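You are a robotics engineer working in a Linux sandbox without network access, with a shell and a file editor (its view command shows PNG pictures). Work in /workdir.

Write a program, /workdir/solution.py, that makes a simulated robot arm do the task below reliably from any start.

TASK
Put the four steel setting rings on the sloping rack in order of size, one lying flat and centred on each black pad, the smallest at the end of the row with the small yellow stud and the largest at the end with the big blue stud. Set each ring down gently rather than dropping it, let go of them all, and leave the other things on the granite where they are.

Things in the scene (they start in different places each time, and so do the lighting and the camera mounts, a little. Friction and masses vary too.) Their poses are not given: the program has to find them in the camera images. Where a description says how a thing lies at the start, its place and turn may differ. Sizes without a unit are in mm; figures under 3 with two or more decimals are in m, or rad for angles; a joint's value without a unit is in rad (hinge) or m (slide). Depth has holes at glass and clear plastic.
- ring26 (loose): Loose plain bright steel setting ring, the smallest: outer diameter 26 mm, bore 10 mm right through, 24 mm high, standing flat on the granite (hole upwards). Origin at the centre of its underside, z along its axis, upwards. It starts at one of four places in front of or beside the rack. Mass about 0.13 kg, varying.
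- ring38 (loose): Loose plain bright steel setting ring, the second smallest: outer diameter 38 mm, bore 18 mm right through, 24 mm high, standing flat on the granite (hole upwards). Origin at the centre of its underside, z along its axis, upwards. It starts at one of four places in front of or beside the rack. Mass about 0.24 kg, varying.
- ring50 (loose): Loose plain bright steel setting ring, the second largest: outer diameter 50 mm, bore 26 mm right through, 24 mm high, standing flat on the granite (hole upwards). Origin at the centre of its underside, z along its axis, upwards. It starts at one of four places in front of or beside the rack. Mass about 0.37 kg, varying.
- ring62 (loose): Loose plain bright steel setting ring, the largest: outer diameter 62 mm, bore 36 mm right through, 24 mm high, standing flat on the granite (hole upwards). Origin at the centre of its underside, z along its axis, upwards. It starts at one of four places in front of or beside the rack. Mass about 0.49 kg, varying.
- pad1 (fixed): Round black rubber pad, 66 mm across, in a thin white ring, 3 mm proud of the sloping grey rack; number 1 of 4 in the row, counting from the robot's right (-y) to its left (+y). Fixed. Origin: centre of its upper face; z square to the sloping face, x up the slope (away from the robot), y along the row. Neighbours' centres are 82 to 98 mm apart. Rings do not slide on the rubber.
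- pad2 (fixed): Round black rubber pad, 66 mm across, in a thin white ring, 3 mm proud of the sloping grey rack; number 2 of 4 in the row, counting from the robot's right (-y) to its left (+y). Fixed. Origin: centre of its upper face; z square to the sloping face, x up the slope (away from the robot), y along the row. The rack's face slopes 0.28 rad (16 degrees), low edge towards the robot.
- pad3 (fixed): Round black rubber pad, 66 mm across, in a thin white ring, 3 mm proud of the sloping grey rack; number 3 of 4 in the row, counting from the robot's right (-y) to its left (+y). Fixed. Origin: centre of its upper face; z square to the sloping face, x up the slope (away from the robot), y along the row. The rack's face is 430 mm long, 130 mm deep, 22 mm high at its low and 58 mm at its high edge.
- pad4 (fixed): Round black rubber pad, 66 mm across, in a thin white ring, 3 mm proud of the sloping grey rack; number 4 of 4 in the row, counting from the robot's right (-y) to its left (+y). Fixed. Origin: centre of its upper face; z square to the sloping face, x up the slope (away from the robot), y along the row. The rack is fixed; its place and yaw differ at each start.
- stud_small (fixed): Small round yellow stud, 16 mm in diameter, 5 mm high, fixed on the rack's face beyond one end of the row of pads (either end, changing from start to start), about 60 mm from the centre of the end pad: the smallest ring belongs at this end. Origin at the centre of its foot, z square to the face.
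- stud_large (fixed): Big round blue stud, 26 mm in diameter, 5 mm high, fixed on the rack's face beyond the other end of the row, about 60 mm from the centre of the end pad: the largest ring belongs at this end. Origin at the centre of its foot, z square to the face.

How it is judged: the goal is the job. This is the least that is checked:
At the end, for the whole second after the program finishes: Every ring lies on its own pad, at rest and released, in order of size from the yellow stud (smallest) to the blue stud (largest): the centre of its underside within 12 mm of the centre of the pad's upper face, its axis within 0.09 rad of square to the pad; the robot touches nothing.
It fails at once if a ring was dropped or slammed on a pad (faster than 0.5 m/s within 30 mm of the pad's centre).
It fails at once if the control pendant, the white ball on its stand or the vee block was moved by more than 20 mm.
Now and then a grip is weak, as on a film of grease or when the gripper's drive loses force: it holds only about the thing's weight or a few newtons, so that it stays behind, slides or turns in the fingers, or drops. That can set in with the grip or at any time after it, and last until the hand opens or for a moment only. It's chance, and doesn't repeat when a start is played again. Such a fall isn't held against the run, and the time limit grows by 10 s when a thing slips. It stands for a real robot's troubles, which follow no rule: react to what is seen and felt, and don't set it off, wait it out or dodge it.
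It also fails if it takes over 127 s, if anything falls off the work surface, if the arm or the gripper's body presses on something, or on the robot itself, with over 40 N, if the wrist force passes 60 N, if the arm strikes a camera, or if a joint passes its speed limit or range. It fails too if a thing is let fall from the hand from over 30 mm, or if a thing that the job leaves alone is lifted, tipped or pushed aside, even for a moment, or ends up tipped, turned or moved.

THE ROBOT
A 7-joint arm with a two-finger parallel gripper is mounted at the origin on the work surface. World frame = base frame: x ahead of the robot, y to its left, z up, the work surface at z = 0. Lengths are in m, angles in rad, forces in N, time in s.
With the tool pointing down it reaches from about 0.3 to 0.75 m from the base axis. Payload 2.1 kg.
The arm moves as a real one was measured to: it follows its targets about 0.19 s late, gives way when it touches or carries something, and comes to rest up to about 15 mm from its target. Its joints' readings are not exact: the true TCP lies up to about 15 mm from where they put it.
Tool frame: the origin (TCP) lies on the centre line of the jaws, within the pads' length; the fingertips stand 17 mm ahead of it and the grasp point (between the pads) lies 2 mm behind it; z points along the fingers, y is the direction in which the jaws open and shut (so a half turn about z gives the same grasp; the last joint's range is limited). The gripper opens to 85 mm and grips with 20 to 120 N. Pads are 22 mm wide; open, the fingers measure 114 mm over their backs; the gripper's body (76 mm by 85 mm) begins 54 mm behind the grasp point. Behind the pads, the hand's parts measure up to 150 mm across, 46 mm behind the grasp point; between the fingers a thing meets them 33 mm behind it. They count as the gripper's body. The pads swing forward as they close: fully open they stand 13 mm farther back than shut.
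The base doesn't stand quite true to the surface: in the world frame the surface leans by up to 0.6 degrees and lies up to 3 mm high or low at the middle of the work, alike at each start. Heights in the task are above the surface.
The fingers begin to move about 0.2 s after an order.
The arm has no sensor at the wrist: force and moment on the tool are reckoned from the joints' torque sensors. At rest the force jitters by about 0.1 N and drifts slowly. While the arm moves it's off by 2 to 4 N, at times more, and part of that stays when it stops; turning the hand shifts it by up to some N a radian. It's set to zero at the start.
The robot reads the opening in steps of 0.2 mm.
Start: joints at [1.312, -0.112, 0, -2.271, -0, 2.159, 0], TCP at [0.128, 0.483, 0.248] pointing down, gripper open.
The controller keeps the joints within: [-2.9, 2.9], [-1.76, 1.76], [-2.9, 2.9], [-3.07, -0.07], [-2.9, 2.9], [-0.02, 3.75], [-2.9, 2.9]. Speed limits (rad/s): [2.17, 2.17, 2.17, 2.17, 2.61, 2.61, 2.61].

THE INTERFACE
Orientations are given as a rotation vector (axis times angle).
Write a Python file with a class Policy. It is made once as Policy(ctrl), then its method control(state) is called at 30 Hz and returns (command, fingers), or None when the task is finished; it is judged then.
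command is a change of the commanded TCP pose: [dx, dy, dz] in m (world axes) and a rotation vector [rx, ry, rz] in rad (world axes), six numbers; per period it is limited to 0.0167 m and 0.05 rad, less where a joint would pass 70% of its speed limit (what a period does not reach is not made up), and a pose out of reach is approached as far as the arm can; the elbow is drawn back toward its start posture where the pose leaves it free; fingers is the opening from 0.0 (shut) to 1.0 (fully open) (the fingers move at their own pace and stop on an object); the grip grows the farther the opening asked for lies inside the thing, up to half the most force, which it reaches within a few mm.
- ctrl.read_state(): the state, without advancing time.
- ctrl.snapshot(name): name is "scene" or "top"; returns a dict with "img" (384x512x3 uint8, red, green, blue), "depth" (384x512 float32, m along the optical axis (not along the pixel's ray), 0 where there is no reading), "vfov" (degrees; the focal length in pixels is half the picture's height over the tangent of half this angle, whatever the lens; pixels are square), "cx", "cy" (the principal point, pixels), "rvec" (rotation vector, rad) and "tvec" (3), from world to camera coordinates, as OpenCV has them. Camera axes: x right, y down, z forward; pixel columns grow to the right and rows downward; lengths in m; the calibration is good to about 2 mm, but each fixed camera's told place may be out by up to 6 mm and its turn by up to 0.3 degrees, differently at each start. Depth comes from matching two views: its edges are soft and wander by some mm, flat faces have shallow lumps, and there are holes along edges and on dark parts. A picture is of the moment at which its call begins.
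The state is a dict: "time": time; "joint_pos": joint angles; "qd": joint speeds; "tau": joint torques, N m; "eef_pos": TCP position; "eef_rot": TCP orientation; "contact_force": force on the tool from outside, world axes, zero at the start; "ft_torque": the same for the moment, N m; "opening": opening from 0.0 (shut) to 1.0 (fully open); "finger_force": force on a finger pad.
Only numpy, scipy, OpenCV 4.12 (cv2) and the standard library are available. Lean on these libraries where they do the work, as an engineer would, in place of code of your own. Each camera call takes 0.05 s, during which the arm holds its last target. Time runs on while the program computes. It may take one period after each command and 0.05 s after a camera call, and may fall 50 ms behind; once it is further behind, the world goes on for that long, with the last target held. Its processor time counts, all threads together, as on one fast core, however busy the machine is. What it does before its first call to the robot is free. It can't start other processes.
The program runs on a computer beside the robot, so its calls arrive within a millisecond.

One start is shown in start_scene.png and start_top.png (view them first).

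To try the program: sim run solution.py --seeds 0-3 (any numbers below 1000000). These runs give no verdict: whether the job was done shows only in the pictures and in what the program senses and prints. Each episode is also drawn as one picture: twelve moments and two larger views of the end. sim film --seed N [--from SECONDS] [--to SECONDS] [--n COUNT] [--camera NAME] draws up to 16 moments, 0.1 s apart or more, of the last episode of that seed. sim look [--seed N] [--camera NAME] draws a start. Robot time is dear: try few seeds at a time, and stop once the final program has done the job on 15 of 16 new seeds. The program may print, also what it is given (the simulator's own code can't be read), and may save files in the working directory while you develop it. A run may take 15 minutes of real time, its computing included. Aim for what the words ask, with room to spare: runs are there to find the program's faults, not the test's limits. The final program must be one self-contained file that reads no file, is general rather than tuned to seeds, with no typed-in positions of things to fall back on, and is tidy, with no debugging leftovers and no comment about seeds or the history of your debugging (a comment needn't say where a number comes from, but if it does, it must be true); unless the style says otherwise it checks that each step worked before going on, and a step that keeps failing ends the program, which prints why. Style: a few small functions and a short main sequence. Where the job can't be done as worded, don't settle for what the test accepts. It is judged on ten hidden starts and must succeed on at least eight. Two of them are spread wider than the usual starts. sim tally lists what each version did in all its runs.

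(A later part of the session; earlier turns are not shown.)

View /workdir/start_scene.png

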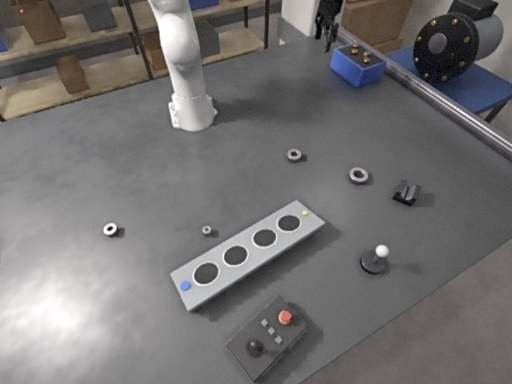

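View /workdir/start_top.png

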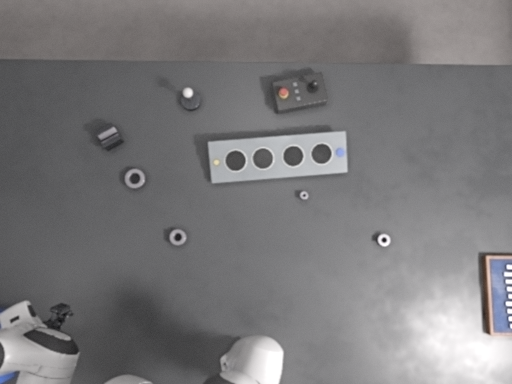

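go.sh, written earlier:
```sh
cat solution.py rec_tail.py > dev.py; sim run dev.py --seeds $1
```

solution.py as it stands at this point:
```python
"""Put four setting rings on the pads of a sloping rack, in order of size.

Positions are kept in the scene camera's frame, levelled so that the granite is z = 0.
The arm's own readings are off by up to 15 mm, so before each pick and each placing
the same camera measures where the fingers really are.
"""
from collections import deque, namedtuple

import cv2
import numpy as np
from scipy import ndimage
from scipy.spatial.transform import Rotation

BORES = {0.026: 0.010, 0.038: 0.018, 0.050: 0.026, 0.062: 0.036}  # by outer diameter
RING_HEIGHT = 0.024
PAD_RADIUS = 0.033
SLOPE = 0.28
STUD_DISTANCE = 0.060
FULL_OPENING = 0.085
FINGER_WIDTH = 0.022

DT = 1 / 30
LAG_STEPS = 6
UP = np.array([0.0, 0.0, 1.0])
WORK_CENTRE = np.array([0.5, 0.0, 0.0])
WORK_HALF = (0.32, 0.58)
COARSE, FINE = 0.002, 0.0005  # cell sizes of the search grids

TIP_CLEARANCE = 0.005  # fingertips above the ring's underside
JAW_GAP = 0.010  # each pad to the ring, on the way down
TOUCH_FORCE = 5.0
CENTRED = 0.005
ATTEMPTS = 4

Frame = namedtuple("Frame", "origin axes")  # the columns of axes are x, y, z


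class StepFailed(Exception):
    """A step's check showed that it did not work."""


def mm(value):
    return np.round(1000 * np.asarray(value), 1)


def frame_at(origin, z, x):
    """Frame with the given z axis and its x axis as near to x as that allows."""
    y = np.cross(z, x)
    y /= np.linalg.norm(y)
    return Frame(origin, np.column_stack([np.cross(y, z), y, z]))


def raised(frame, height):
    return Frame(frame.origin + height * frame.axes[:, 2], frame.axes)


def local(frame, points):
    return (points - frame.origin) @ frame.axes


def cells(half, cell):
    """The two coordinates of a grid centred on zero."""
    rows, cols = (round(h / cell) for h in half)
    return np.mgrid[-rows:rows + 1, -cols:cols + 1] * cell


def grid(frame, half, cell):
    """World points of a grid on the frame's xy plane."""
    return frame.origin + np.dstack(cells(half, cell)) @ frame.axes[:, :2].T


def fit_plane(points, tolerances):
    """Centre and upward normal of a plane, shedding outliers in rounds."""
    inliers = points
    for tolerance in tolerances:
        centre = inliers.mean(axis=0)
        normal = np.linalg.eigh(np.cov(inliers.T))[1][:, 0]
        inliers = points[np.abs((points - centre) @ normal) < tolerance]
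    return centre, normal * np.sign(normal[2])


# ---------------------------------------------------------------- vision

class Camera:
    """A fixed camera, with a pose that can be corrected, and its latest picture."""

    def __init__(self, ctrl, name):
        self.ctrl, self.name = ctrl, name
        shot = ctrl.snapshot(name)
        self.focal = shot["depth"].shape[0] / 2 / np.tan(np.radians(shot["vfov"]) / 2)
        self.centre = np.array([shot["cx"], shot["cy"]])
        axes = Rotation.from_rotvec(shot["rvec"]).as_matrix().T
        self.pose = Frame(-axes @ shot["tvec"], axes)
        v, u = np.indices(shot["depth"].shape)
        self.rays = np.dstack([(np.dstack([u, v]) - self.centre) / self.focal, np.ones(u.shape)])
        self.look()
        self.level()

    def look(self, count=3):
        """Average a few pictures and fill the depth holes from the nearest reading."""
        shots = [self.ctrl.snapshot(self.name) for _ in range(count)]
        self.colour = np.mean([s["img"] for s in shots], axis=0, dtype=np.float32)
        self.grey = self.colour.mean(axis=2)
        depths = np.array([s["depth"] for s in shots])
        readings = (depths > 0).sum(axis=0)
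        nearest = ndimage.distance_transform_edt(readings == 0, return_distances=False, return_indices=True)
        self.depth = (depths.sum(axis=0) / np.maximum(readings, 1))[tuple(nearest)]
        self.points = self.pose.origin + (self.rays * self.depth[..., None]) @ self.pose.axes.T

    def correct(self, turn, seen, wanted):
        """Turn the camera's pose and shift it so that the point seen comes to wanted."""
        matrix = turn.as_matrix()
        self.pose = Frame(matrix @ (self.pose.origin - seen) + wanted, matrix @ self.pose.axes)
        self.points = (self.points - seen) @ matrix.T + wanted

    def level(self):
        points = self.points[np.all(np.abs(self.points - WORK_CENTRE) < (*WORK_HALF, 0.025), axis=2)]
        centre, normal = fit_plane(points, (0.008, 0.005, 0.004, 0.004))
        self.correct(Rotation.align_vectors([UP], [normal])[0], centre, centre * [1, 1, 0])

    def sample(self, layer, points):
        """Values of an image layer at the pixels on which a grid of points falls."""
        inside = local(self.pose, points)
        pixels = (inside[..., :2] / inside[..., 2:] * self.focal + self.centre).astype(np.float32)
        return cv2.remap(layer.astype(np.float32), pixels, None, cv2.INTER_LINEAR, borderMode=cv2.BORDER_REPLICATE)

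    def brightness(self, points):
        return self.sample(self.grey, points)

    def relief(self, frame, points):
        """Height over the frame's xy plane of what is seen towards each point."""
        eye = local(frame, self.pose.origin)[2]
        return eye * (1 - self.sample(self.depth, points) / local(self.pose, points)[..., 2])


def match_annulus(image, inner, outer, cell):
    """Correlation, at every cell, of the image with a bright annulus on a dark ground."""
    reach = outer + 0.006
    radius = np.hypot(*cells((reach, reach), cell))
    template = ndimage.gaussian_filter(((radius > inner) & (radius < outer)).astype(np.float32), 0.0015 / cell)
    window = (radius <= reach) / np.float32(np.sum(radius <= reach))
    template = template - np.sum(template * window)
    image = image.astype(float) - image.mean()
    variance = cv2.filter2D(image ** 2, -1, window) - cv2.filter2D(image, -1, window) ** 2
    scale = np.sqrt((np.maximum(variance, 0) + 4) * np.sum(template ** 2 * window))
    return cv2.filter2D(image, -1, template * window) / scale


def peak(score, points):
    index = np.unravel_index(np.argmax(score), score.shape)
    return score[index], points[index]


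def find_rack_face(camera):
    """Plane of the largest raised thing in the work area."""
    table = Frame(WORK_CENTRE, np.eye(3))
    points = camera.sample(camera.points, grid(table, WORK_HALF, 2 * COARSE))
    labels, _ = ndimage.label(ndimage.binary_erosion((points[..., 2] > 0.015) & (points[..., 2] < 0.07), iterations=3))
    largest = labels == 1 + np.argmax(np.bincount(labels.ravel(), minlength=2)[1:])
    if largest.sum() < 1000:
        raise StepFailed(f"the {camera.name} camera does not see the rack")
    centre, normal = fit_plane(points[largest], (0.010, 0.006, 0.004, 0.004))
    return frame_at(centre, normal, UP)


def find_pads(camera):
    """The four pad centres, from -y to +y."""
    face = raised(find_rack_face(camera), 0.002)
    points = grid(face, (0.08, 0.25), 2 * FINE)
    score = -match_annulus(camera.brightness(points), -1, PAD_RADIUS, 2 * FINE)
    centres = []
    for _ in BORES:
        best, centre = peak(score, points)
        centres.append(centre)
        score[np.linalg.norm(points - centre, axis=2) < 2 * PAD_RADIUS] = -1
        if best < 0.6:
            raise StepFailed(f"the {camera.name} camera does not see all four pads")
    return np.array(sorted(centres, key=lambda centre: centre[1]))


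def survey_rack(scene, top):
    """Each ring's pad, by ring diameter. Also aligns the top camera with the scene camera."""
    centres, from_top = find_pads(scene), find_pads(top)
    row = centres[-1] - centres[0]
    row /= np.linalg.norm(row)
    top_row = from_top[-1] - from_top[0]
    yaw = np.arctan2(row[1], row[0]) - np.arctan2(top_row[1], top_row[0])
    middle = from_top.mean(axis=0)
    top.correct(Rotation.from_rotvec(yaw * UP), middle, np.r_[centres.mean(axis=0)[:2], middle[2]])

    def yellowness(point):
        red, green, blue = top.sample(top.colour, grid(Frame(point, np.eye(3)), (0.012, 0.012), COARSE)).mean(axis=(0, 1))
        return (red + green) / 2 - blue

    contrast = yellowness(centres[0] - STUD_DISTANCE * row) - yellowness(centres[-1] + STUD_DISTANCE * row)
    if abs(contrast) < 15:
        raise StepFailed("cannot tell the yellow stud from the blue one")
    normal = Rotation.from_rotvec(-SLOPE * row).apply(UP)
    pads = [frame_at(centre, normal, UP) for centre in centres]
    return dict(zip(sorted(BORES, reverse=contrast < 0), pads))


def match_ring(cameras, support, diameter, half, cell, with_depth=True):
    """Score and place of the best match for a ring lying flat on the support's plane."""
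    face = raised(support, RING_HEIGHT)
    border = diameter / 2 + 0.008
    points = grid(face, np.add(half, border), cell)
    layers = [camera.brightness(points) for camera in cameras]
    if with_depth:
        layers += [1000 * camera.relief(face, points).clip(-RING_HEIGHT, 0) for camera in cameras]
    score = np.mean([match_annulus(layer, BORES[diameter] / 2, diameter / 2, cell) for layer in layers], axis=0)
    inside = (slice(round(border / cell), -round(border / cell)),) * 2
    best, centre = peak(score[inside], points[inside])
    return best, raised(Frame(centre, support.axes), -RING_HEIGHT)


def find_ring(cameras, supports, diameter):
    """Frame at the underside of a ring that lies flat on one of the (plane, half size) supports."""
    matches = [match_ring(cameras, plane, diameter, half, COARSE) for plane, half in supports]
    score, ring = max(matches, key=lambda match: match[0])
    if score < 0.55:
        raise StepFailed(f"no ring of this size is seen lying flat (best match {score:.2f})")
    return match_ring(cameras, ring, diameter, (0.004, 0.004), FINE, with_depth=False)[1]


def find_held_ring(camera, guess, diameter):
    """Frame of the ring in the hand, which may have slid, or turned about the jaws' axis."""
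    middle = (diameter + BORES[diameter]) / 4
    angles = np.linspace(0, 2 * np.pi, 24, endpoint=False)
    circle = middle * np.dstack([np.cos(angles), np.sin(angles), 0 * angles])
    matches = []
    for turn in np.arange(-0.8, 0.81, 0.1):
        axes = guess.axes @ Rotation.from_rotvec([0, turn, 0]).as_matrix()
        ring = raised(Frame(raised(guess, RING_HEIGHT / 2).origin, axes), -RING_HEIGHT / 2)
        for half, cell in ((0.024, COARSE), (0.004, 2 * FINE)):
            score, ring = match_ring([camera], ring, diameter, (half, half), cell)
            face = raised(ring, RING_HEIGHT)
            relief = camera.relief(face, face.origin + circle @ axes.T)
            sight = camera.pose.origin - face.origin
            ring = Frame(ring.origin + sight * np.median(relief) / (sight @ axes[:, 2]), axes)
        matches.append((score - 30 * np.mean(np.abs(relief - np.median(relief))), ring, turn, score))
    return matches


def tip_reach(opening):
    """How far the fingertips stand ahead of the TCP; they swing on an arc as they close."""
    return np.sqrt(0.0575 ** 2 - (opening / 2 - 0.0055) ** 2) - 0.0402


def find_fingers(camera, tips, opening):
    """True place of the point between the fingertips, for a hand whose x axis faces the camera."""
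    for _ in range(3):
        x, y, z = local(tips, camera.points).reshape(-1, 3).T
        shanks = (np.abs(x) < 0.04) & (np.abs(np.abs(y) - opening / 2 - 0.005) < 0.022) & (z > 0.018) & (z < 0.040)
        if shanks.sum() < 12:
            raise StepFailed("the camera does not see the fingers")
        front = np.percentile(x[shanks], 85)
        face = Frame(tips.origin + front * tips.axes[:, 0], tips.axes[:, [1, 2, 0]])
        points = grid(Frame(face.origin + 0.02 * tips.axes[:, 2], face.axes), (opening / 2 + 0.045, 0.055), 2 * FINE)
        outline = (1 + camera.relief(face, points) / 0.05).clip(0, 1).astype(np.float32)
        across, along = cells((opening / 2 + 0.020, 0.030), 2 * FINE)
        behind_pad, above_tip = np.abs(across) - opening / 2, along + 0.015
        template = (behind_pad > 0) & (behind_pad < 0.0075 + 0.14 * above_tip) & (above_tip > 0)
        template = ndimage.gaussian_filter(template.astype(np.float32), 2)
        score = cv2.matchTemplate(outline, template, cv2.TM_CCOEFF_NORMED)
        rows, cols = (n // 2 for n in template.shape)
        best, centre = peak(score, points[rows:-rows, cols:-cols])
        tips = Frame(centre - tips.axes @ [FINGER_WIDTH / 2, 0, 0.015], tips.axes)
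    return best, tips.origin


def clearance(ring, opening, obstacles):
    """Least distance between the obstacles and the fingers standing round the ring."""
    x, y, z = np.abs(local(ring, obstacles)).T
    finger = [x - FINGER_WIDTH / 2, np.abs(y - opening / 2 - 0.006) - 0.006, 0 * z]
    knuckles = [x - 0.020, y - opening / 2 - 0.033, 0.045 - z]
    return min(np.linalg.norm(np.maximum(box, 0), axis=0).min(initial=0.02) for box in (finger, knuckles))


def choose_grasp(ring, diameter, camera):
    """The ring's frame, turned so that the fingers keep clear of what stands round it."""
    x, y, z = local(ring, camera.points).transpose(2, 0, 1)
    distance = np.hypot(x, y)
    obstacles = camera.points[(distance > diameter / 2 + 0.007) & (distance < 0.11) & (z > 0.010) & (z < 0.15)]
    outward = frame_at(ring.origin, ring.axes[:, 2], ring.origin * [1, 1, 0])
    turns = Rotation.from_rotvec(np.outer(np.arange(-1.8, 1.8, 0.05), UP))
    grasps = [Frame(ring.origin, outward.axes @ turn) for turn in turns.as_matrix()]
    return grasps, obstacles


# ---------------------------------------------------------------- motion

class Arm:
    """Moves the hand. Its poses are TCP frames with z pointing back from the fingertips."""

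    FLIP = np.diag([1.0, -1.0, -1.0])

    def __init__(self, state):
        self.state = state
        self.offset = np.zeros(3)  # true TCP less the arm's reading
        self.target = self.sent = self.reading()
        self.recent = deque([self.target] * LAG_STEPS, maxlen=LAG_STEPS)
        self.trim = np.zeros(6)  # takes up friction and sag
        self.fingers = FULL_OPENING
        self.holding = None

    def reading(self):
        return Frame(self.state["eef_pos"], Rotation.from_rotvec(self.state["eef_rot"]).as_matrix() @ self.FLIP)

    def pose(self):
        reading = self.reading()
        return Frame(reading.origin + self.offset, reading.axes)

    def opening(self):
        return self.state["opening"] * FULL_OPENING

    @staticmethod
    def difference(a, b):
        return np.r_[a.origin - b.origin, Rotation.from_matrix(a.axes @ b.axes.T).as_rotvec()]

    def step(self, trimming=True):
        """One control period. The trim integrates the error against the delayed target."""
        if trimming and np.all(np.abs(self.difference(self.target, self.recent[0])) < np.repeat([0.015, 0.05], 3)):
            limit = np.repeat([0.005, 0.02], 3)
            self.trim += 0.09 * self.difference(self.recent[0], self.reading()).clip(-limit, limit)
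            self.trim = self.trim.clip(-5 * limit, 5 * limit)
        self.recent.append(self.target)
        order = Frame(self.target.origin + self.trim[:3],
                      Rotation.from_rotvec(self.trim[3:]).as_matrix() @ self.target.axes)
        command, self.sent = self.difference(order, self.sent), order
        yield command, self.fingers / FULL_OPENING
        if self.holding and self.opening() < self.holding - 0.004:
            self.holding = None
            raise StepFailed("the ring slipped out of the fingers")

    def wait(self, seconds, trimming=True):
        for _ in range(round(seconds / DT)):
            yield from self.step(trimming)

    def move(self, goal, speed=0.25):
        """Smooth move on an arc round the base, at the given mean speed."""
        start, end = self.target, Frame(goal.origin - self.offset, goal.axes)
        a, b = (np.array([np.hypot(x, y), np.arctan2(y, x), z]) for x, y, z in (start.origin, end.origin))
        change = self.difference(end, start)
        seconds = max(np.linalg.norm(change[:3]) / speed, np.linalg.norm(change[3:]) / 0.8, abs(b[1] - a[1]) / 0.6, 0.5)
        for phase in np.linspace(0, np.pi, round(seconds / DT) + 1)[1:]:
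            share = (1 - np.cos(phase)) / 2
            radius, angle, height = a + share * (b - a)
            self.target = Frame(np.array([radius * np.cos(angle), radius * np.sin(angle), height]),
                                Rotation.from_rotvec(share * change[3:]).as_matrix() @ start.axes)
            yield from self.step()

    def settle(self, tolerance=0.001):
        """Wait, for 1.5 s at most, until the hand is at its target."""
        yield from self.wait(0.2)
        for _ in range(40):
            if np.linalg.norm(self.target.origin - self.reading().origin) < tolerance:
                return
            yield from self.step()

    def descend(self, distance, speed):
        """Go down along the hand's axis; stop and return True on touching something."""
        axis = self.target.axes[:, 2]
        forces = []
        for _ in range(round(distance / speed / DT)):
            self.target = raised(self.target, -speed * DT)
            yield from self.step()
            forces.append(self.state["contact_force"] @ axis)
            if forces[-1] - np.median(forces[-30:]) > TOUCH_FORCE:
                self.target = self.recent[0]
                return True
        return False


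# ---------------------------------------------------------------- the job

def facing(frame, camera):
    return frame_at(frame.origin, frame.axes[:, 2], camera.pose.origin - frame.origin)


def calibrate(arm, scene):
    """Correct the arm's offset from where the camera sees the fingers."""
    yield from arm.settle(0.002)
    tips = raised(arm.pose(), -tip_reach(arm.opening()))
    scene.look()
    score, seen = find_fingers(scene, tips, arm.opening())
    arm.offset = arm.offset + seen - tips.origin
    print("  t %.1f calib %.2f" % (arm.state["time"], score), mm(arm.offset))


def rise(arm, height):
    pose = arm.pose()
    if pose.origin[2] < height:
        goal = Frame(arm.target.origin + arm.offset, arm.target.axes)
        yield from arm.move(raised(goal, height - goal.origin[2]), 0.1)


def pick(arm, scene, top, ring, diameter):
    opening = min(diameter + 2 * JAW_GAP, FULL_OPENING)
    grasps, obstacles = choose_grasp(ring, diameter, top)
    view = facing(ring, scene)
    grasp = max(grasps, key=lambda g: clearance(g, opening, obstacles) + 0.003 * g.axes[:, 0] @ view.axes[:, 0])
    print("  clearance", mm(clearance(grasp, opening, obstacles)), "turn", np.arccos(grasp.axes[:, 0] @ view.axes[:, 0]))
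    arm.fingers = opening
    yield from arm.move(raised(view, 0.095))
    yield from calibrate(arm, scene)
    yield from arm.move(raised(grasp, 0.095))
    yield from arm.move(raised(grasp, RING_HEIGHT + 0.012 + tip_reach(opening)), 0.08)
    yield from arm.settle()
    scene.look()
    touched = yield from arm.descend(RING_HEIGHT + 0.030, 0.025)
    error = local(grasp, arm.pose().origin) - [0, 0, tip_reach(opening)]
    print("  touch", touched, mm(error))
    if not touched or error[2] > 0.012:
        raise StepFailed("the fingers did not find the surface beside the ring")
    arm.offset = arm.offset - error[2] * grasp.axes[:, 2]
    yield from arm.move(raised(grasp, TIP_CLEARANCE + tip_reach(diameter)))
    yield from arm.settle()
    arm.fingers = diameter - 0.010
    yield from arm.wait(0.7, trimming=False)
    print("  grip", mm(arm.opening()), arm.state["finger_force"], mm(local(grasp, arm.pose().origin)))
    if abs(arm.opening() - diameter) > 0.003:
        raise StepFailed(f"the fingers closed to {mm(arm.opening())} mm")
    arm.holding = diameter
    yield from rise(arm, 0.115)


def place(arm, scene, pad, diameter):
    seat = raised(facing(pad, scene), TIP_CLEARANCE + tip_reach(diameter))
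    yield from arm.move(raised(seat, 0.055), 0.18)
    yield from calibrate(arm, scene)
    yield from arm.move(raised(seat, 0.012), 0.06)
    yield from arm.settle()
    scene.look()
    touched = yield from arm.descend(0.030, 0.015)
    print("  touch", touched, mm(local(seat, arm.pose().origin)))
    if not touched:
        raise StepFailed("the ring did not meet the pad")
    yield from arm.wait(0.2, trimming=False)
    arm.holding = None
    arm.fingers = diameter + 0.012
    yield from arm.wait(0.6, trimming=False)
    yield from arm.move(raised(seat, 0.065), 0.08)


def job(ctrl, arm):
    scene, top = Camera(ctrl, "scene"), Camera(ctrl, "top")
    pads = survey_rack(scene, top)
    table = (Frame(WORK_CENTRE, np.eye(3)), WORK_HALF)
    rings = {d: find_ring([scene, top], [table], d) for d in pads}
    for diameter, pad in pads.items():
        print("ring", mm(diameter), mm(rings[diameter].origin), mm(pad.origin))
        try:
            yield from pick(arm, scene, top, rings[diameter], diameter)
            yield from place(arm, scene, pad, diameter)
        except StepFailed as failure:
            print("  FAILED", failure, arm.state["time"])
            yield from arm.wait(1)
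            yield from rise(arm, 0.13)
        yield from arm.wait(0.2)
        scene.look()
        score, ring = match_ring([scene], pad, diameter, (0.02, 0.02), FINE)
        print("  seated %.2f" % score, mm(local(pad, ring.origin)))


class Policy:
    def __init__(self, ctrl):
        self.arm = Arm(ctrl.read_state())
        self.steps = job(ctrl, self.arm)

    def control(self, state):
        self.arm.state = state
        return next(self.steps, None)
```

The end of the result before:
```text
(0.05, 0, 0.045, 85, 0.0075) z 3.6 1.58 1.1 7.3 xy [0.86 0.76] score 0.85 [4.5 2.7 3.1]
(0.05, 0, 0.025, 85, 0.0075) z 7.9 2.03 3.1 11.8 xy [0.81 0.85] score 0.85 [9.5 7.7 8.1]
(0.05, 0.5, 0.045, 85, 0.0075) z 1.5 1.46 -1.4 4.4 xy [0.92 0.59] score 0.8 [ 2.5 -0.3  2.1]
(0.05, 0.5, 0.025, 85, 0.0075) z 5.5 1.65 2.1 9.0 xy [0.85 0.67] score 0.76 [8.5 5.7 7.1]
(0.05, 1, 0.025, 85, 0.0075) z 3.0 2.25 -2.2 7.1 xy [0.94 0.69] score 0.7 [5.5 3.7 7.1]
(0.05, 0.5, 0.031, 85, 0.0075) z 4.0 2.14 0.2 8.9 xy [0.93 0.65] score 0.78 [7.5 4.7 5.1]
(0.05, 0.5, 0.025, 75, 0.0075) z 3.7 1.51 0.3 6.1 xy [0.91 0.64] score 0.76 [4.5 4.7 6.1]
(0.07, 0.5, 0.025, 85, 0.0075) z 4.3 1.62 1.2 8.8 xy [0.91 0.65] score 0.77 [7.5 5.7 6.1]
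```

```bash
cd /workdir; python3 - <<'E'
s=open('solution.py').read()
head=s[:s.index('def find_ring(')]
head=head.replace('''from scipy.spatial.transform import Rotation
''','''from scipy.interpolate import PchipInterpolator
from scipy.spatial.transform import Rotation
''')
a=head.index('TIP_CLEARANCE'); b=head.index('Frame = namedtuple')
head=head[:a]+'''TIP_CLEARANCE = 0.007  # fingertips above the ring's underside
JAW_GAP = 0.010  # between each open finger and the ring
SQUEEZE = 0.012  # how far inside the ring the fingers are ordered
LOOK_HEIGHT = 0.095  # fingertips above the ring's support, before a pick
CARRY_HEIGHT = 0.072  # ring above the granite
HOVER = 0.032  # ring above its pad
TOUCH_FORCE = 4.5
BUMP_FORCE = 30.0
CENTRED = 0.006
ATTEMPTS = 4

'''+head[b:]
tail='''def find_ring(cameras, supports, diameter):
    """Frame at the underside of a ring that lies flat on one of the (plane, half size) supports."""
    matches = [match_ring(cameras, plane, diameter, half, COARSE) for plane, half in supports]
    score, ring = max(matches, key=lambda match: match[0])
    print("  find", mm(diameter), round(score, 2))
    if score < 0.45:
        raise StepFailed(f"the {mm(diameter)} mm ring is not seen lying flat")
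    return match_ring(cameras, ring, diameter, (0.004, 0.004), FINE, with_depth=False)[1]


def find_held_ring(camera, guess, diameter):
    """Frame of the ring in the hand, which may have slid, or turned about the jaws' axis."""
    angles = np.linspace(0, 2 * np.pi, 24, endpoint=False)
    circle = (diameter + BORES[diameter]) / 4 * np.dstack([np.cos(angles), np.sin(angles), 0 * angles])
    matches = []
    for turn in np.linspace(-0.8, 0.8, 17):
        axes = guess.axes @ Rotation.from_rotvec([0, turn, 0]).as_matrix()
        ring = raised(Frame(raised(guess, RING_HEIGHT / 2).origin, axes), -RING_HEIGHT / 2)
        for half, cell in ((0.024, COARSE), (0.004, 2 * FINE)):
            score, ring = match_ring([camera], ring, diameter, (half, half), cell)
            face = raised(ring, RING_HEIGHT)
            relief = np.median(camera.relief(face, face.origin + circle @ axes.T))
            sight = camera.pose.origin - face.origin
            ring = Frame(ring.origin + sight * relief / (sight @ axes[:, 2]), axes)
        matches.append((score, turn, ring))
    score, turn, ring = max(matches, key=lambda match: match[0])
    print("  held", round(score, 2), round(turn, 2), mm(local(guess, ring.origin)))
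    if score < 0.35 or abs(turn) > 0.55:
        raise StepFailed("the ring does not sit properly in the fingers")
    return ring if abs(turn) > 0.15 else Frame(ring.origin, guess.axes)


def find_fingers(camera, tips, opening):
    """True place of the point between the fingertips, for a hand whose x axis faces the camera."""
    across, along = cells((opening / 2 + 0.020, 0.030), 2 * FINE)
    behind_pad, above_tip = np.abs(across) - opening / 2, along + 0.015
    outline = (behind_pad > 0) & (behind_pad < 0.0075 + 0.14 * above_tip) & (above_tip > 0)
    outline = ndimage.gaussian_filter(outline.astype(np.float32), 2)
    rows, cols = (n // 2 for n in outline.shape)
    for _ in range(3):
        x, y, z = local(tips, camera.points).reshape(-1, 3).T
        shanks = (np.abs(x) < 0.04) & (np.abs(np.abs(y) - opening / 2 - 0.005) < 0.022) & (z > 0.018) & (z < 0.040)
        if shanks.sum() < 12:
            raise StepFailed("the camera does not see the fingers")
        front = Frame(tips.origin + tips.axes @ [np.percentile(x[shanks], 80), 0, 0.015], tips.axes[:, [1, 2, 0]])
        points = grid(front, (opening / 2 + 0.045, 0.055), 2 * FINE)
        beyond = camera.sample(camera.depth, points) - local(camera.pose, points)[..., 2]
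        layers = (-beyond.clip(0, 0.05), -np.log(camera.brightness(points) + 10))
        score = np.mean([cv2.matchTemplate(np.float32(layer), outline, cv2.TM_CCOEFF_NORMED) for layer in layers], axis=0)
        best, centre = peak(score, points[rows:-rows, cols:-cols])
        tips = Frame(centre - tips.axes @ [FINGER_WIDTH / 2, 0, 0.015], tips.axes)
    print("  fingers", round(float(best), 2))
    if best < 0.5:
        raise StepFailed("the camera does not make out the fingertips")
    return tips.origin


# ---------------------------------------------------------------- grasp geometry

def tip_reach(opening):
    """How far the fingertips stand ahead of the TCP; they swing on an arc as they close."""
    return np.sqrt(0.0575 ** 2 - (opening / 2 - 0.0055) ** 2) - 0.0402


def facing(frame, camera):
    """The frame turned about its z axis so that the camera looks between the fingers."""
    return frame_at(frame.origin, frame.axes[:, 2], camera.pose.origin - frame.origin)


def clearance(ring, opening, obstacles):
    """Least distance, up to 20 mm, between the obstacles and the fingers standing round the ring."""
    x, y, z = np.abs(local(ring, obstacles)).T
    fingers = [x - FINGER_WIDTH / 2, np.abs(y - opening / 2 - 0.006) - 0.006, 0 * z]
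    knuckles = [x - 0.020, y - opening / 2 - 0.033, 0.045 - z]
    return min(np.linalg.norm(np.maximum(box, 0), axis=0).min(initial=0.02) for box in (fingers, knuckles))


def choose_grasp(ring, diameter, top):
    """The ring's frame, turned as little as will keep the fingers clear of what stands round it."""
    x, y, z = local(ring, top.points).transpose(2, 0, 1)
    distance = np.hypot(x, y)
    obstacles = top.points[(distance > diameter / 2 + 0.007) & (distance < 0.11) & (z > 0.010) & (z < 0.15)]
    outward = frame_at(ring.origin, ring.axes[:, 2], ring.origin * [1, 1, 0])
    turns = Rotation.from_rotvec(np.outer(np.linspace(-1.8, 1.8, 73), UP)).as_matrix()
    grasps = [Frame(ring.origin, outward.axes @ turn) for turn in turns]
    g = max(grasps, key=lambda grasp: clearance(grasp, diameter + 2 * JAW_GAP, obstacles)
               + 0.003 * grasp.axes[:, 0] @ ring.axes[:, 0])
    print("  clearance", mm(clearance(g, diameter + 2 * JAW_GAP, obstacles)), np.arccos(g.axes[:, 0] @ ring.axes[:, 0]).round(2))
    return g


def hand_for(ring_goal, ring, hand):
    """The hand pose that brings a held ring to its goal."""
    turn = ring_goal.axes @ ring.axes.T
    return Frame(ring_goal.origin + turn @ (hand.origin - ring.origin), turn @ hand.axes)


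# ---------------------------------------------------------------- motion

class Arm:
    """Moves the hand. Its poses are TCP frames with z pointing back from the fingertips."""

    FLIP = np.diag([1.0, -1.0, -1.0])

    def __init__(self, state):
        self.state = state
        self.offset = np.zeros(3)  # true TCP less the arm's reading
        self.home = self.target = self.sent = self.reading()
        self.recent = deque([self.target] * LAG_STEPS, maxlen=LAG_STEPS)
        self.trim = np.zeros(6)  # takes up friction and sag
        self.fingers = FULL_OPENING
        self.holding = False

    def reading(self):
        return Frame(self.state["eef_pos"], Rotation.from_rotvec(self.state["eef_rot"]).as_matrix() @ self.FLIP)

    def pose(self):
        reading = self.reading()
        return Frame(reading.origin + self.offset, reading.axes)

    def aim(self):
        return Frame(self.target.origin + self.offset, self.target.axes)

    def opening(self):
        return self.state["opening"] * FULL_OPENING

    def step(self, trimming=True):
        """One control period. At low speed the trim integrates the error against the delayed target."""
        limit = np.repeat([0.005, 0.02], 3)
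        if trimming and np.all(np.abs(difference(self.target, self.recent[0])) < 3 * limit):
            self.trim += 0.09 * difference(self.recent[0], self.reading()).clip(-limit, limit)
            self.trim = self.trim.clip(-5 * limit, 5 * limit)
        self.recent.append(self.target)
        order = Frame(self.target.origin + self.trim[:3],
                      Rotation.from_rotvec(self.trim[3:]).as_matrix() @ self.target.axes)
        command, self.sent = difference(order, self.sent), order
        yield command, self.fingers / FULL_OPENING
        if self.holding and self.opening() < self.fingers + 0.002:
            self.holding = False
            raise StepFailed("the ring slipped out of the fingers")

    def wait(self, seconds):
        for _ in range(round(seconds / DT)):
            yield from self.step(trimming=False)

    def come_to_rest(self):
        yield from self.wait(0.2)
        for _ in range(30):
            if np.abs(self.state["qd"]).max() > 0.02:
                yield from self.step(trimming=False)

    def line_up(self):
        """Wait until the hand is on the axis of its target."""
        for _ in range(75):
            if np.hypot(*local(self.target, self.reading().origin)[:2]) < 0.002:
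                return
            yield from self.step()
        raise StepFailed("the hand does not reach its target")

    def move(self, *goals, speed=0.25):
        """Smooth move through the goals, on arcs round the base, at about the given mean speed."""
        start = self.target
        path = np.array([start.origin] + [goal.origin - self.offset for goal in goals])
        lengths = np.r_[0, np.cumsum(np.linalg.norm(np.diff(path, axis=0), axis=1) + 1e-6)]
        polar = np.column_stack([np.hypot(path[:, 0], path[:, 1]), np.arctan2(path[:, 1], path[:, 0]), path[:, 2]])
        curve = PchipInterpolator(lengths / lengths[-1], polar)
        turn = difference(goals[-1], start)[3:]
        seconds = max(lengths[-1] / speed, np.linalg.norm(turn) / 0.8, np.ptp(polar[:, 1]) / 0.6, 0.5)
        force_limit = max(BUMP_FORCE, np.linalg.norm(self.state["contact_force"]) + 10)
        for share in (1 - np.cos(np.linspace(0, np.pi, round(seconds / DT) + 1)[1:])) / 2:
            radius, angle, height = curve(share)
            self.target = Frame(np.array([radius * np.cos(angle), radius * np.sin(angle), height]),
                                Rotation.from_rotvec(share * turn).as_matrix() @ start.axes)
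            yield from self.step()
            if np.linalg.norm(self.state["contact_force"]) > force_limit:
                self.target = self.reading()
                raise StepFailed("the hand bumped into something")

    def descend(self, axis, *stretches):
        """Go down the axis by (distance, speed) stretches; stop and return True on a touch."""
        forces = []
        for distance, speed in stretches:
            count = max(round(distance / speed / DT), 1)
            for _ in range(count):
                self.target = Frame(self.target.origin - axis * distance / count, self.target.axes)
                yield from self.step()
                forces.append(self.state["contact_force"] @ axis)
                if forces[-1] - np.median(forces) > TOUCH_FORCE:
                    self.target = self.recent[0]
                    return True
        return False


def difference(a, b):
    """Shift and turn, in world axes, from frame b to frame a."""
    return np.r_[a.origin - b.origin, Rotation.from_matrix(a.axes @ b.axes.T).as_rotvec()]


# ---------------------------------------------------------------- the job

def pick(arm, scene, top, ring, diameter):
    """Measure the open fingers over the ring, lower them round it and grip."""
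    ring = facing(ring, scene)
    grasp = raised(choose_grasp(ring, diameter, top), TIP_CLEARANCE + tip_reach(diameter))
    arm.fingers = diameter + 2 * JAW_GAP
    yield from arm.move(raised(ring, LOOK_HEIGHT + tip_reach(arm.fingers)))
    yield from arm.come_to_rest()
    tips = raised(arm.pose(), -tip_reach(arm.opening()))
    scene.look()
    arm.offset = arm.offset + find_fingers(scene, tips, arm.opening()) - tips.origin
    print("  t %.1f offset" % arm.state["time"], mm(arm.offset))

    axis = ring.axes[:, 2]
    yield from arm.move(raised(grasp, 0.065))
    if (yield from arm.descend(axis, (0.040, 0.05))):
        raise StepFailed("the fingers met something above the ring")
    yield from arm.line_up()
    if (yield from arm.descend(axis, (0.025, 0.03))):
        print("  pick touch", mm(local(grasp, arm.pose().origin)))
        if local(grasp, arm.pose().origin)[2] > 0.008:
            raise StepFailed("a finger landed on the ring or on something beside it")
        yield from arm.move(raised(arm.pose(), 0.008))
    yield from arm.wait(0.1)
    arm.fingers = diameter - SQUEEZE
    yield from arm.wait(0.6)
    print("  t %.1f grip" % arm.state["time"], mm(arm.opening()), round(arm.state["finger_force"]), mm(local(grasp, arm.pose().origin)))
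    if abs(arm.opening() - diameter) > 0.005:
        raise StepFailed(f"the fingers closed to {mm(arm.opening())} mm")
    arm.holding = True
    return grasp


def carry(arm, grasp, pad, diameter):
    """Bring the ring over its pad from the front of the rack, clear of the rings already there."""
    reach = TIP_CLEARANCE + tip_reach(diameter)
    height = max(CARRY_HEIGHT + reach, grasp.origin[2] + 0.04)
    lifted = raised(grasp, height - grasp.origin[2])
    yield from arm.move(lifted, speed=0.08)
    uphill = frame_at(pad.origin, UP, -pad.axes[:, 2])
    x, y, _ = local(uphill, lifted.origin)
    corners = [(-0.11, y)] * int(x > -0.08) + [(-0.11, 0)] * int(abs(y) > 0.04)
    vias = [Frame(uphill.origin + uphill.axes @ [x, y, height - pad.origin[2]], pad.axes) for x, y in corners]
    yield from arm.move(*vias, raised(pad, HOVER + reach), speed=0.17)


def let_go(arm, diameter):
    """Open the fingers round a ring that stands on something, and draw them off it."""
    arm.holding = False
    arm.fingers = diameter + 2 * JAW_GAP
    yield from arm.wait(0.5)
    if arm.opening() < diameter + 0.004:
        raise StepFailed("the fingers do not open")
    yield from arm.move(raised(arm.aim(), 0.025), speed=0.03)
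    yield from arm.move(raised(arm.aim(), 0.045), speed=0.1)


def place(arm, scene, pad, diameter):
    """Measure the held ring over its pad, centre it and lower it until it touches."""
    for _ in range(3):
        yield from arm.come_to_rest()
        hand = arm.pose()
        scene.look()
        ring = find_held_ring(scene, raised(hand, -TIP_CLEARANCE - tip_reach(diameter)), diameter)
        seat = hand_for(pad, ring, hand)
        axis = pad.axes[:, 2]
        hover = Frame(seat.origin + 0.024 * axis, seat.axes)
        yield from arm.move(hover)
        if ring.axes[:, 2] @ axis < np.cos(0.15):
            continue
        touched = yield from arm.descend(axis, (0.016, 0.025), (0.024, 0.012))
        miss = (arm.pose().origin - seat.origin) @ pad.axes
        print("  t %.1f place" % arm.state["time"], touched, mm(miss))
        if touched and miss[2] < 0.006:
            yield from arm.wait(0.1)
            yield from let_go(arm, diameter)
            return
        yield from arm.move(hover, speed=0.05)
    raise StepFailed("the ring does not come to lie flat on its pad")


def off_centre(ring, pad):
    return np.linalg.norm(ring.origin - pad.origin)


def transfer(arm, scene, top, ring, pad, diameter):
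    """Take one ring to its pad and check that it lies there. A ring still held after a fault is put back."""
    grasp = yield from pick(arm, scene, top, ring, diameter)
    try:
        yield from carry(arm, grasp, facing(pad, scene), diameter)
        yield from place(arm, scene, facing(pad, scene), diameter)
    except StepFailed:
        if arm.holding:
            yield from arm.move(raised(arm.aim(), 0.03))
            yield from arm.move(raised(grasp, 0.08), speed=0.17)
            yield from arm.descend(grasp.axes[:, 2], (0.04, 0.04), (0.06, 0.015))
            yield from let_go(arm, diameter)
        raise
    yield from arm.wait(0.2)
    scene.look()
    seen = find_ring([scene], [(pad, (0.02, 0.02))], diameter)
    print("  seated", mm(local(pad, seen.origin)))
    if off_centre(seen, pad) > CENTRED:
        raise StepFailed("the ring lies off the centre of its pad")


def withdraw(arm):
    """Lift the empty hand and take it out of the cameras' way."""
    if arm.state["finger_force"] > 1:
        yield from let_go(arm, arm.opening())
    yield from arm.move(raised(arm.aim(), max(0.15 - arm.aim().origin[2], 0)), speed=0.12)
    yield from arm.move(arm.home, speed=0.28)
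    yield from arm.come_to_rest()


def job(ctrl, arm):
    scene, top = Camera(ctrl, "scene"), Camera(ctrl, "top")
    pads = survey_rack(scene, top)
    rack = Frame(np.mean([pad.origin for pad in pads.values()], axis=0), pads[min(pads)].axes)
    supports = [(Frame(WORK_CENTRE, np.eye(3)), WORK_HALF), (rack, (0.065, 0.22))]
    for _ in range(ATTEMPTS + 1):
        rings = {diameter: find_ring([scene, top], supports, diameter) for diameter in pads}
        print("t %.1f" % arm.state["time"], {d: mm(local(pads[d], rings[d].origin)).tolist() for d in pads})
        misplaced = [diameter for diameter in pads if off_centre(rings[diameter], pads[diameter]) > CENTRED]
        if not misplaced:
            print("All four rings lie on their pads.")
            return
        try:
            for diameter in misplaced:
                print("ring", mm(diameter), mm(rings[diameter].origin), mm(pads[diameter].origin))
                yield from transfer(arm, scene, top, rings[diameter], pads[diameter], diameter)
        except StepFailed as failure:
            print(f"FAULT {arm.state['time']:.1f} {mm(diameter)} mm ring: {failure}.")
        yield from withdraw(arm)
        scene.look()
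        top.look()
    raise StepFailed("too many attempts have failed")


class Policy:
    def __init__(self, ctrl):
        self.arm = Arm(ctrl.read_state())
        self.steps = job(ctrl, self.arm)

    def control(self, state):
        self.arm.state = state
        try:
            return next(self.steps, None)
        except StepFailed as failure:
            print(f"Giving up: {failure}.")
            return None
'''
open('solution.py','w').write(head+tail)
E
time sh go.sh 0-3
```

```text
seed 0: ran (61.86 s, 1.86 s of it while the program computed)
  peaks (forces smoothed over 0.04 s; joint_speed as a share of its limit): {'wrist_N': 10.94, 'joint_speed': 0.61}
  printed:
    rec /workdir/data/r224500
      find 26.0 0.87
      find 38.0 0.84
      find 50.0 0.8
      find 62.0 0.89
    t 0.0 {0.026: [-156.8, -131.2, -0.1], 0.038: [-181.9, 2.6, 7.1], 0.05: [-182.3, 232.4, 7.5], 0.062: [-138.0, -525.4, -5.2]}
    ring 26.0 [ 437.5 -178.     0. ] [610.9 -78.9  43.4]
      clearance 20.0 0.0
      fingers 0.85
      t 5.4 offset [-10.2   7.   -8.9]
      t 8.4 grip 23.8 59 [ 1.7  0.2 -0.9]
      held 0.51 0.0 [ 1.3 -1.  -0.8]
      t 14.0 place True [ 1.7  0.1 -4.7]
      find 26.0 0.62
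      seated [-0.5 -0.5  0. ]
    ring 38.0 [456.   46.5   0. ] [628.9   9.3  43.4]
      clearance 20.0 0.02
      fingers 0.91
      t 17.3 offset [-11.6   4.3  -6.9]
      t 20.7 grip 35.5 60 [ 1.1  1.3 -1.9]
      held 0.58 0.0 [ 2.2  0.  -0.8]
      t 25.2 place True [ 0.   0.4 -0.6]
      find 38.0 0.69
      seated [-1.   1.5 -0. ]
    ring 50.0 [516.  352.5   0. ] [644.3  89.9  43.2]
      clearance 20.0 0.0
      fingers 0.87
      t 29.3 offset [-13.6   5.3 -10.9]
      t 32.2 grip 47.9 63 [ 0.   1.5 -0.8]
      held 0.68 0.0 [ 2.3  0.9 -1.7]
      t 37.9 place True [ 0.7  0.1 -0.7]
      find 50.0 0.79
      seated [-0.5 -0.   0. ]
    ring 62.0 [ 431.5 -307.5    0. ] [663.1 182.   43.2]
      clearance 20.0 0.01
      fingers 0.88
      t 42.2 offset [-7.9  8.2 -7.9]
      t 45.6 grip 58.9 69 [ 1.5 -1.5 -1.3]
      held 0.68 0.0 [ 3. -6.  0.]
      t 53.1 place True [ 0.1 -0.   0. ]
      find 62.0 0.76
      seated [-2.   0.5  0. ]
      find 26.0 0.73
      find 38.0 0.79
      find 50.0 0.8
      find 62.0 0.78
    t 59.7 {0.026: [-1.5, -0.5, -0.1], 0.038: [-1.8, 1.0, -0.0], 0.05: [-1.1, -0.0, 0.0], 0.062: [-3.0, 1.0, 0.1]}
    All four rings lie on their pads.
seed 1: ran (77.7 s, 2.78 s of it while the program computed)
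  peaks (forces smoothed over 0.04 s; joint_speed as a share of its limit): {'wrist_N': 12.12, 'joint_speed': 0.51}
  printed:
    rec /workdir/data/r254286
      find 26.0 0.79
      find 38.0 0.81
      find 50.0 0.81
      find 62.0 0.91
    t 0.0 {0.026: [-222.6, 21.2, 19.4], 0.038: [-38.1, 321.2, -33.6], 0.05: [-242.4, -17.4, 24.8], 0.062: [-304.5, -501.7, 42.7]}
    ring 26.0 [478. -15.   0.] [697.5   3.3  42.9]
      clearance 20.0 0.01
      fingers 0.88
      t 4.9 offset [-6.9  5.5 -6.9]
      t 8.1 grip 24.1 59 [ 0.8  1.  -1.8]
      held 0.59 0.0 [ 0.6  1.  -1.7]
      t 13.0 place True [ 0.1  0.2 -0.9]
      find 26.0 0.74
      seated [0. 0. 0.]
    ring 38.0 [597.5 400.    0. ] [681.7  88.8  42.9]
      clearance 13.9 0.83
      fingers 0.87
      t 17.3 offset [ -8.9   7.  -11. ]
      t 20.9 grip 34.9 53 [ 3.2  0.  -0.3]
    FAULT 21.6 38.0 mm ring: the ring slipped out of the fingers.
      find 26.0 0.77
      find 38.0 0.79
      find 50.0 0.82
      find 62.0 0.9
    t 25.3 {0.026: [-0.5, 0.5, 0.1], 0.038: [-35.8, 320.3, -34.3], 0.05: [-242.4, -17.4, 24.8], 0.062: [-304.5, -501.7, 42.7]}
    ring 38.0 [600.  399.5   0. ] [681.7  88.8  42.9]
      clearance 11.4 0.83
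      fingers 0.88
      t 30.5 offset [ -8.4   6.2 -10. ]
      t 34.0 grip 34.9 65 [ 1.8  0.9 -0.3]
      held 0.65 0.0 [ 1.9  0.  -1.2]
      t 41.4 place True [ 0. -0. -1.]
      find 38.0 0.73
      seated [-0.5  0.5  0. ]
    ring 50.0 [432.5 122.5   0. ] [665.3 182.4  43.1]
      clearance 20.0 0.01
      fingers 0.87
      t 45.0 offset [-7.8  4.4 -6. ]
      t 48.3 grip 48.1 63 [ 1.2  1.4 -1.7]
      held 0.72 0.0 [-0.9  0.  -3.7]
      t 53.3 place True [-0.1  0.3 -0.9]
      find 50.0 0.78
      seated [-1.5 -0.   0. ]
    ring 62.0 [ 439.5 -280.     0. ] [649.5 268.   43.1]
      clearance 20.0 0.01
      fingers 0.85
      t 57.9 offset [-2.9  8.7 -8. ]
      t 61.3 grip 60.5 67 [ 1.5 -1.5 -1.3]
      held 0.74 0.0 [ 2.1 -8.   0.1]
      t 68.6 place True [-0.2 -0.1 -0.2]
      find 62.0 0.8
      seated [-1.5  0.5 -0. ]
      find 26.0 0.78
      find 38.0 0.78
      find 50.0 0.81
      find 62.0 0.81
    t 75.3 {0.026: [-0.5, 0.5, 0.1], 0.038: [-0.2, 0.0, 0.0], 0.05: [-1.8, 0.5, -0.0], 0.062: [-2.0, 1.5, -0.1]}
    All four rings lie on their pads.
seed 2: ran (109.43 s, 4.23 s of it while the program computed)
  peaks (forces smoothed over 0.04 s; joint_speed as a share of its limit): {'wrist_N': 6.26, 'joint_speed': 0.28}
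  printed:
    rec /workdir/data/r210077
      find 26.0 0.81
      find 38.0 0.79
      find 50.0 0.83
      find 62.0 0.89
    t 0.0 {0.026: [-189.2, 15.3, 9.5], 0.038: [-151.9, 173.4, -1.2], 0.05: [-167.6, 294.0, 3.3], 0.062: [11.4, -446.3, -48.2]}
    ring 26.0 [443. -52.   0.] [622.5 -97.1  43.1]
      clearance 20.0 0.0
      fingers 0.84
      t 5.0 offset [-10.5   9.4 -10.9]
      t 8.0 grip 23.2 61 [ 1.2  0.5 -1.1]
      held 0.34 0.0 [ 1.8  3.  -3.3]
    FAULT 17.7 26.0 mm ring: the ring does not sit properly in the fingers.
      find 26.0 0.82
      find 38.0 0.75
      find 50.0 0.83
      find 62.0 0.89
    t 21.8 {0.026: [-188.4, 16.5, 9.3], 0.038: [-151.9, 173.4, -1.2], 0.05: [-167.6, 294.0, 3.3], 0.062: [11.9, -446.2, -48.3]}
    ring 26.0 [444. -51.   0.] [622.5 -97.1  43.1]
      clearance 20.0 0.0
      fingers 0.86
      t 26.5 offset [-8.4  9.8 -5.9]
      t 29.5 grip 23.4 59 [-1.7  0.  -1.3]
      held 0.31 -0.5 [ 7.5 -9.   2. ]
    FAULT 39.3 26.0 mm ring: the ring does not sit properly in the fingers.
      find 26.0 0.82
      find 38.0 0.78
      find 50.0 0.82
      find 62.0 0.89
    t 43.3 {0.026: [-185.4, 16.0, 8.4], 0.038: [-151.9, 173.4, -1.2], 0.05: [-167.6, 294.0, 3.3], 0.062: [11.9, -446.2, -48.3]}
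    ring 26.0 [447. -52.   0.] [622.5 -97.1  43.1]
      clearance 20.0 0.0
      fingers 0.85
      t 48.1 offset [-8.3  9.8 -5.9]
      t 51.1 grip 23.4 59 [-1.6  0.1 -1.3]
      held 0.33 -0.5 [ 7.9 -9.   2. ]
    FAULT 60.8 26.0 mm ring: the ring does not sit properly in the fingers.
      find 26.0 0.82
      find 38.0 0.77
      find 50.0 0.83
      find 62.0 0.89
    t 64.8 {0.026: [-182.5, 15.9, 7.6], 0.038: [-151.9, 173.4, -1.2], 0.05: [-167.6, 294.0, 3.3], 0.062: [11.9, -446.2, -48.3]}
    ring 26.0 [450.  -52.5   0. ] [622.5 -97.1  43.1]
      clearance 20.0 0.0
      fingers 0.87
      t 69.5 offset [-7.7  9.6 -6. ]
      t 72.5 grip 23.4 59 [-1.7  0.1 -1.3]
      held 0.3 0.1 [ 2.   1.  -2.3]
    FAULT 82.2 26.0 mm ring: the ring does not sit properly in the fingers.
      find 26.0 0.85
      find 38.0 0.78
      find 50.0 0.84
      find 62.0 0.88
    t 86.3 {0.026: [-179.1, 16.0, 6.6], 0.038: [-151.9, 173.4, -1.2], 0.05: [-167.6, 294.0, 3.3], 0.062: [11.9, -446.2, -48.3]}
    ring 26.0 [453.5 -53.    0. ] [622.5 -97.1  43.1]
      clearance 20.0 0.0
      fingers 0.86
      t 91.2 offset [-7.7  9.6 -6. ]
      t 94.2 grip 23.4 60 [-1.6  0.  -1.3]
      held 0.31 0.0 [ 3.8  1.  -2.3]
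    FAULT 103.8 26.0 mm ring: the ring does not sit properly in the fingers.
    Giving up: too many attempts have failed.
seed 3: stopped at 147.01 s: out of time (147.01 s, 4.71 s of it while the program computed)
  peaks (forces smoothed over 0.04 s; joint_speed as a share of its limit): {'wrist_N': 12.86, 'joint_speed': 0.51}
  printed:
    rec /workdir/data/r218342
      find 62.0 0.83
      find 50.0 0.84
      find 38.0 0.85
      find 26.0 0.84
    t 0.0 {0.062: [-31.9, 459.7, -36.1], 0.05: [-194.4, 100.8, 10.9], 0.038: [-59.0, -525.8, -27.8], 0.026: [-137.3, -209.0, -5.0]}
    ring 62.0 [570.5 385.5   0. ] [608.1 -73.1  43.5]
      clearance 20.0 0.02
      fingers 0.88
      t 5.5 offset [-11.1   4.8 -12.9]
      t 8.4 grip 58.5 71 [ 0.1  1.9 -0.6]
    FAULT 9.1 62.0 mm ring: the ring slipped out of the fingers.
      find 62.0 0.83
      find 50.0 0.82
      find 38.0 0.85
      find 26.0 0.84
    t 13.8 {0.062: [-26.9, 463.0, -37.5], 0.05: [-194.4, 100.8, 10.9], 0.038: [-59.0, -525.8, -27.8], 0.026: [-137.3, -209.0, -5.0]}
    ring 62.0 [575.5 389.    0. ] [608.1 -73.1  43.5]
      clearance 20.0 0.02
      fingers 0.89
      t 18.9 offset [-11.6   5.6 -12.8]
      t 21.9 grip 58.5 71 [-0.   1.2 -0.6]
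      held 0.5 0.0 [ 6.  2. -1.]
      t 30.2 place True [ 0.2  0.1 -0.4]
      find 62.0 0.69
      seated [ 0.   1.5 -0. ]
    ring 50.0 [411.5 108.5   0. ] [604.9  14.8  43.2]
      clearance 20.0 0.02
      fingers 0.86
      t 33.8 offset [-10.3   3.7  -8.8]
      t 37.2 grip 48.1 63 [ 0.7  0.4 -1.8]
      held 0.43 0.0 [ 1.9  3.  -1.9]
      t 42.2 place True [ 0.2  0.1 -0.7]
      find 50.0 0.68
      seated [ 0.5  0.5 -0. ]
    ring 38.0 [ 572.  -419.5    0. ] [601.5 107.7  43. ]
      clearance 20.0 0.02
      fingers 0.83
      t 46.7 offset [ 0.2  9.5 -8.7]
      t 49.7 grip 35.3 42 [-0.4 -1.1 -0.7]
      held 0.36 0.0 [  1.4 -11.9   2.9]
      t 58.5 place True [-0.1 -0.4 -1.9]
      find 38.0 0.53
      seated [ 1.5  4.5 -0. ]
    ring 26.0 [475.5 -16.    0. ] [598.2 197.7  42.7]
      clearance 20.0 0.0
      fingers 0.79
      t 61.9 offset [-7.2  6.4 -7.6]
      t 65.3 grip 24.1 59 [ 1.2  0.6 -2. ]
      held 0.3 0.0 [ 3.1  2.  -1.6]
    FAULT 77.5 26.0 mm ring: the ring does not sit properly in the fingers.
      find 62.0 0.75
      find 50.0 0.73
      find 38.0 0.67
      find 26.0 0.82
    t 81.4 {0.062: [-2.6, 1.5, -0.4], 0.05: [-1.0, 0.5, -0.1], 0.038: [-0.5, 4.0, 0.1], 0.026: [-135.8, -209.6, -5.4]}
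    ring 26.0 [477.  -16.5   0. ] [598.2 197.7  42.7]
      clearance 20.0 0.0
      fingers 0.83
      t 86.3 offset [-7.8  6.6 -9.6]
      t 89.2 grip 23.8 59 [-1.3 -0.1 -1.3]
      held 0.33 -0.3 [ 18.7 -10.   -0.7]
    FAULT 101.0 26.0 mm ring: the ring does not sit properly in the fingers.
      find 62.0 0.75
      find 50.0 0.73
      find 38.0 0.67
      find 26.0 0.85
    t 105.0 {0.062: [-2.6, 1.5, -0.4], 0.05: [-1.0, 0.5, -0.1], 0.038: [-0.5, 4.0, 0.1], 0.026: [-134.0, -210.6, -5.9]}
    ring 26.0 [479.  -17.5   0. ] [598.2 197.7  42.7]
      clearance 20.0 0.0
      fingers 0.83
      t 109.8 offset [-8.5  5.9 -9.6]
      t 112.7 grip 23.8 59 [-1.3 -0.  -1.3]
      held 0.34 -0.2 [16.8 -8.  -3.1]
    FAULT 124.5 26.0 mm ring: the ring does not sit properly in the fingers.
      find 62.0 0.76
      find 50.0 0.73
      find 38.0 0.67
      find 26.0 0.85
    t 128.5 {0.062: [-2.6, 1.5, -0.4], 0.05: [-1.0, 0.5, -0.1], 0.038: [-0.5, 4.0, 0.1], 0.026: [-131.1, -210.7, -6.8]}
    ring 26.0 [482.  -17.5   0. ] [598.2 197.7  42.7]
      clearance 20.0 0.0
      fingers 0.82
      t 133.1 offset [-7.5  6.5 -9.6]
      t 136.1 grip 23.8 59 [-1.3 -0.1 -1.3]
      held 0.34 -0.3 [17.6 -9.1 -1.5]
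seed 0 drawn, picture: /workdir/pics/film_16_0.png
seed 1 drawn, picture: /workdir/pics/film_16_1.png
seed 2 drawn, picture: /workdir/pics/film_16_2.png
seed 3 drawn, picture: /workdir/pics/film_16_3.png
4 run

real	2m53.864s
user	0m0.034s
sys	0m0.010s
```

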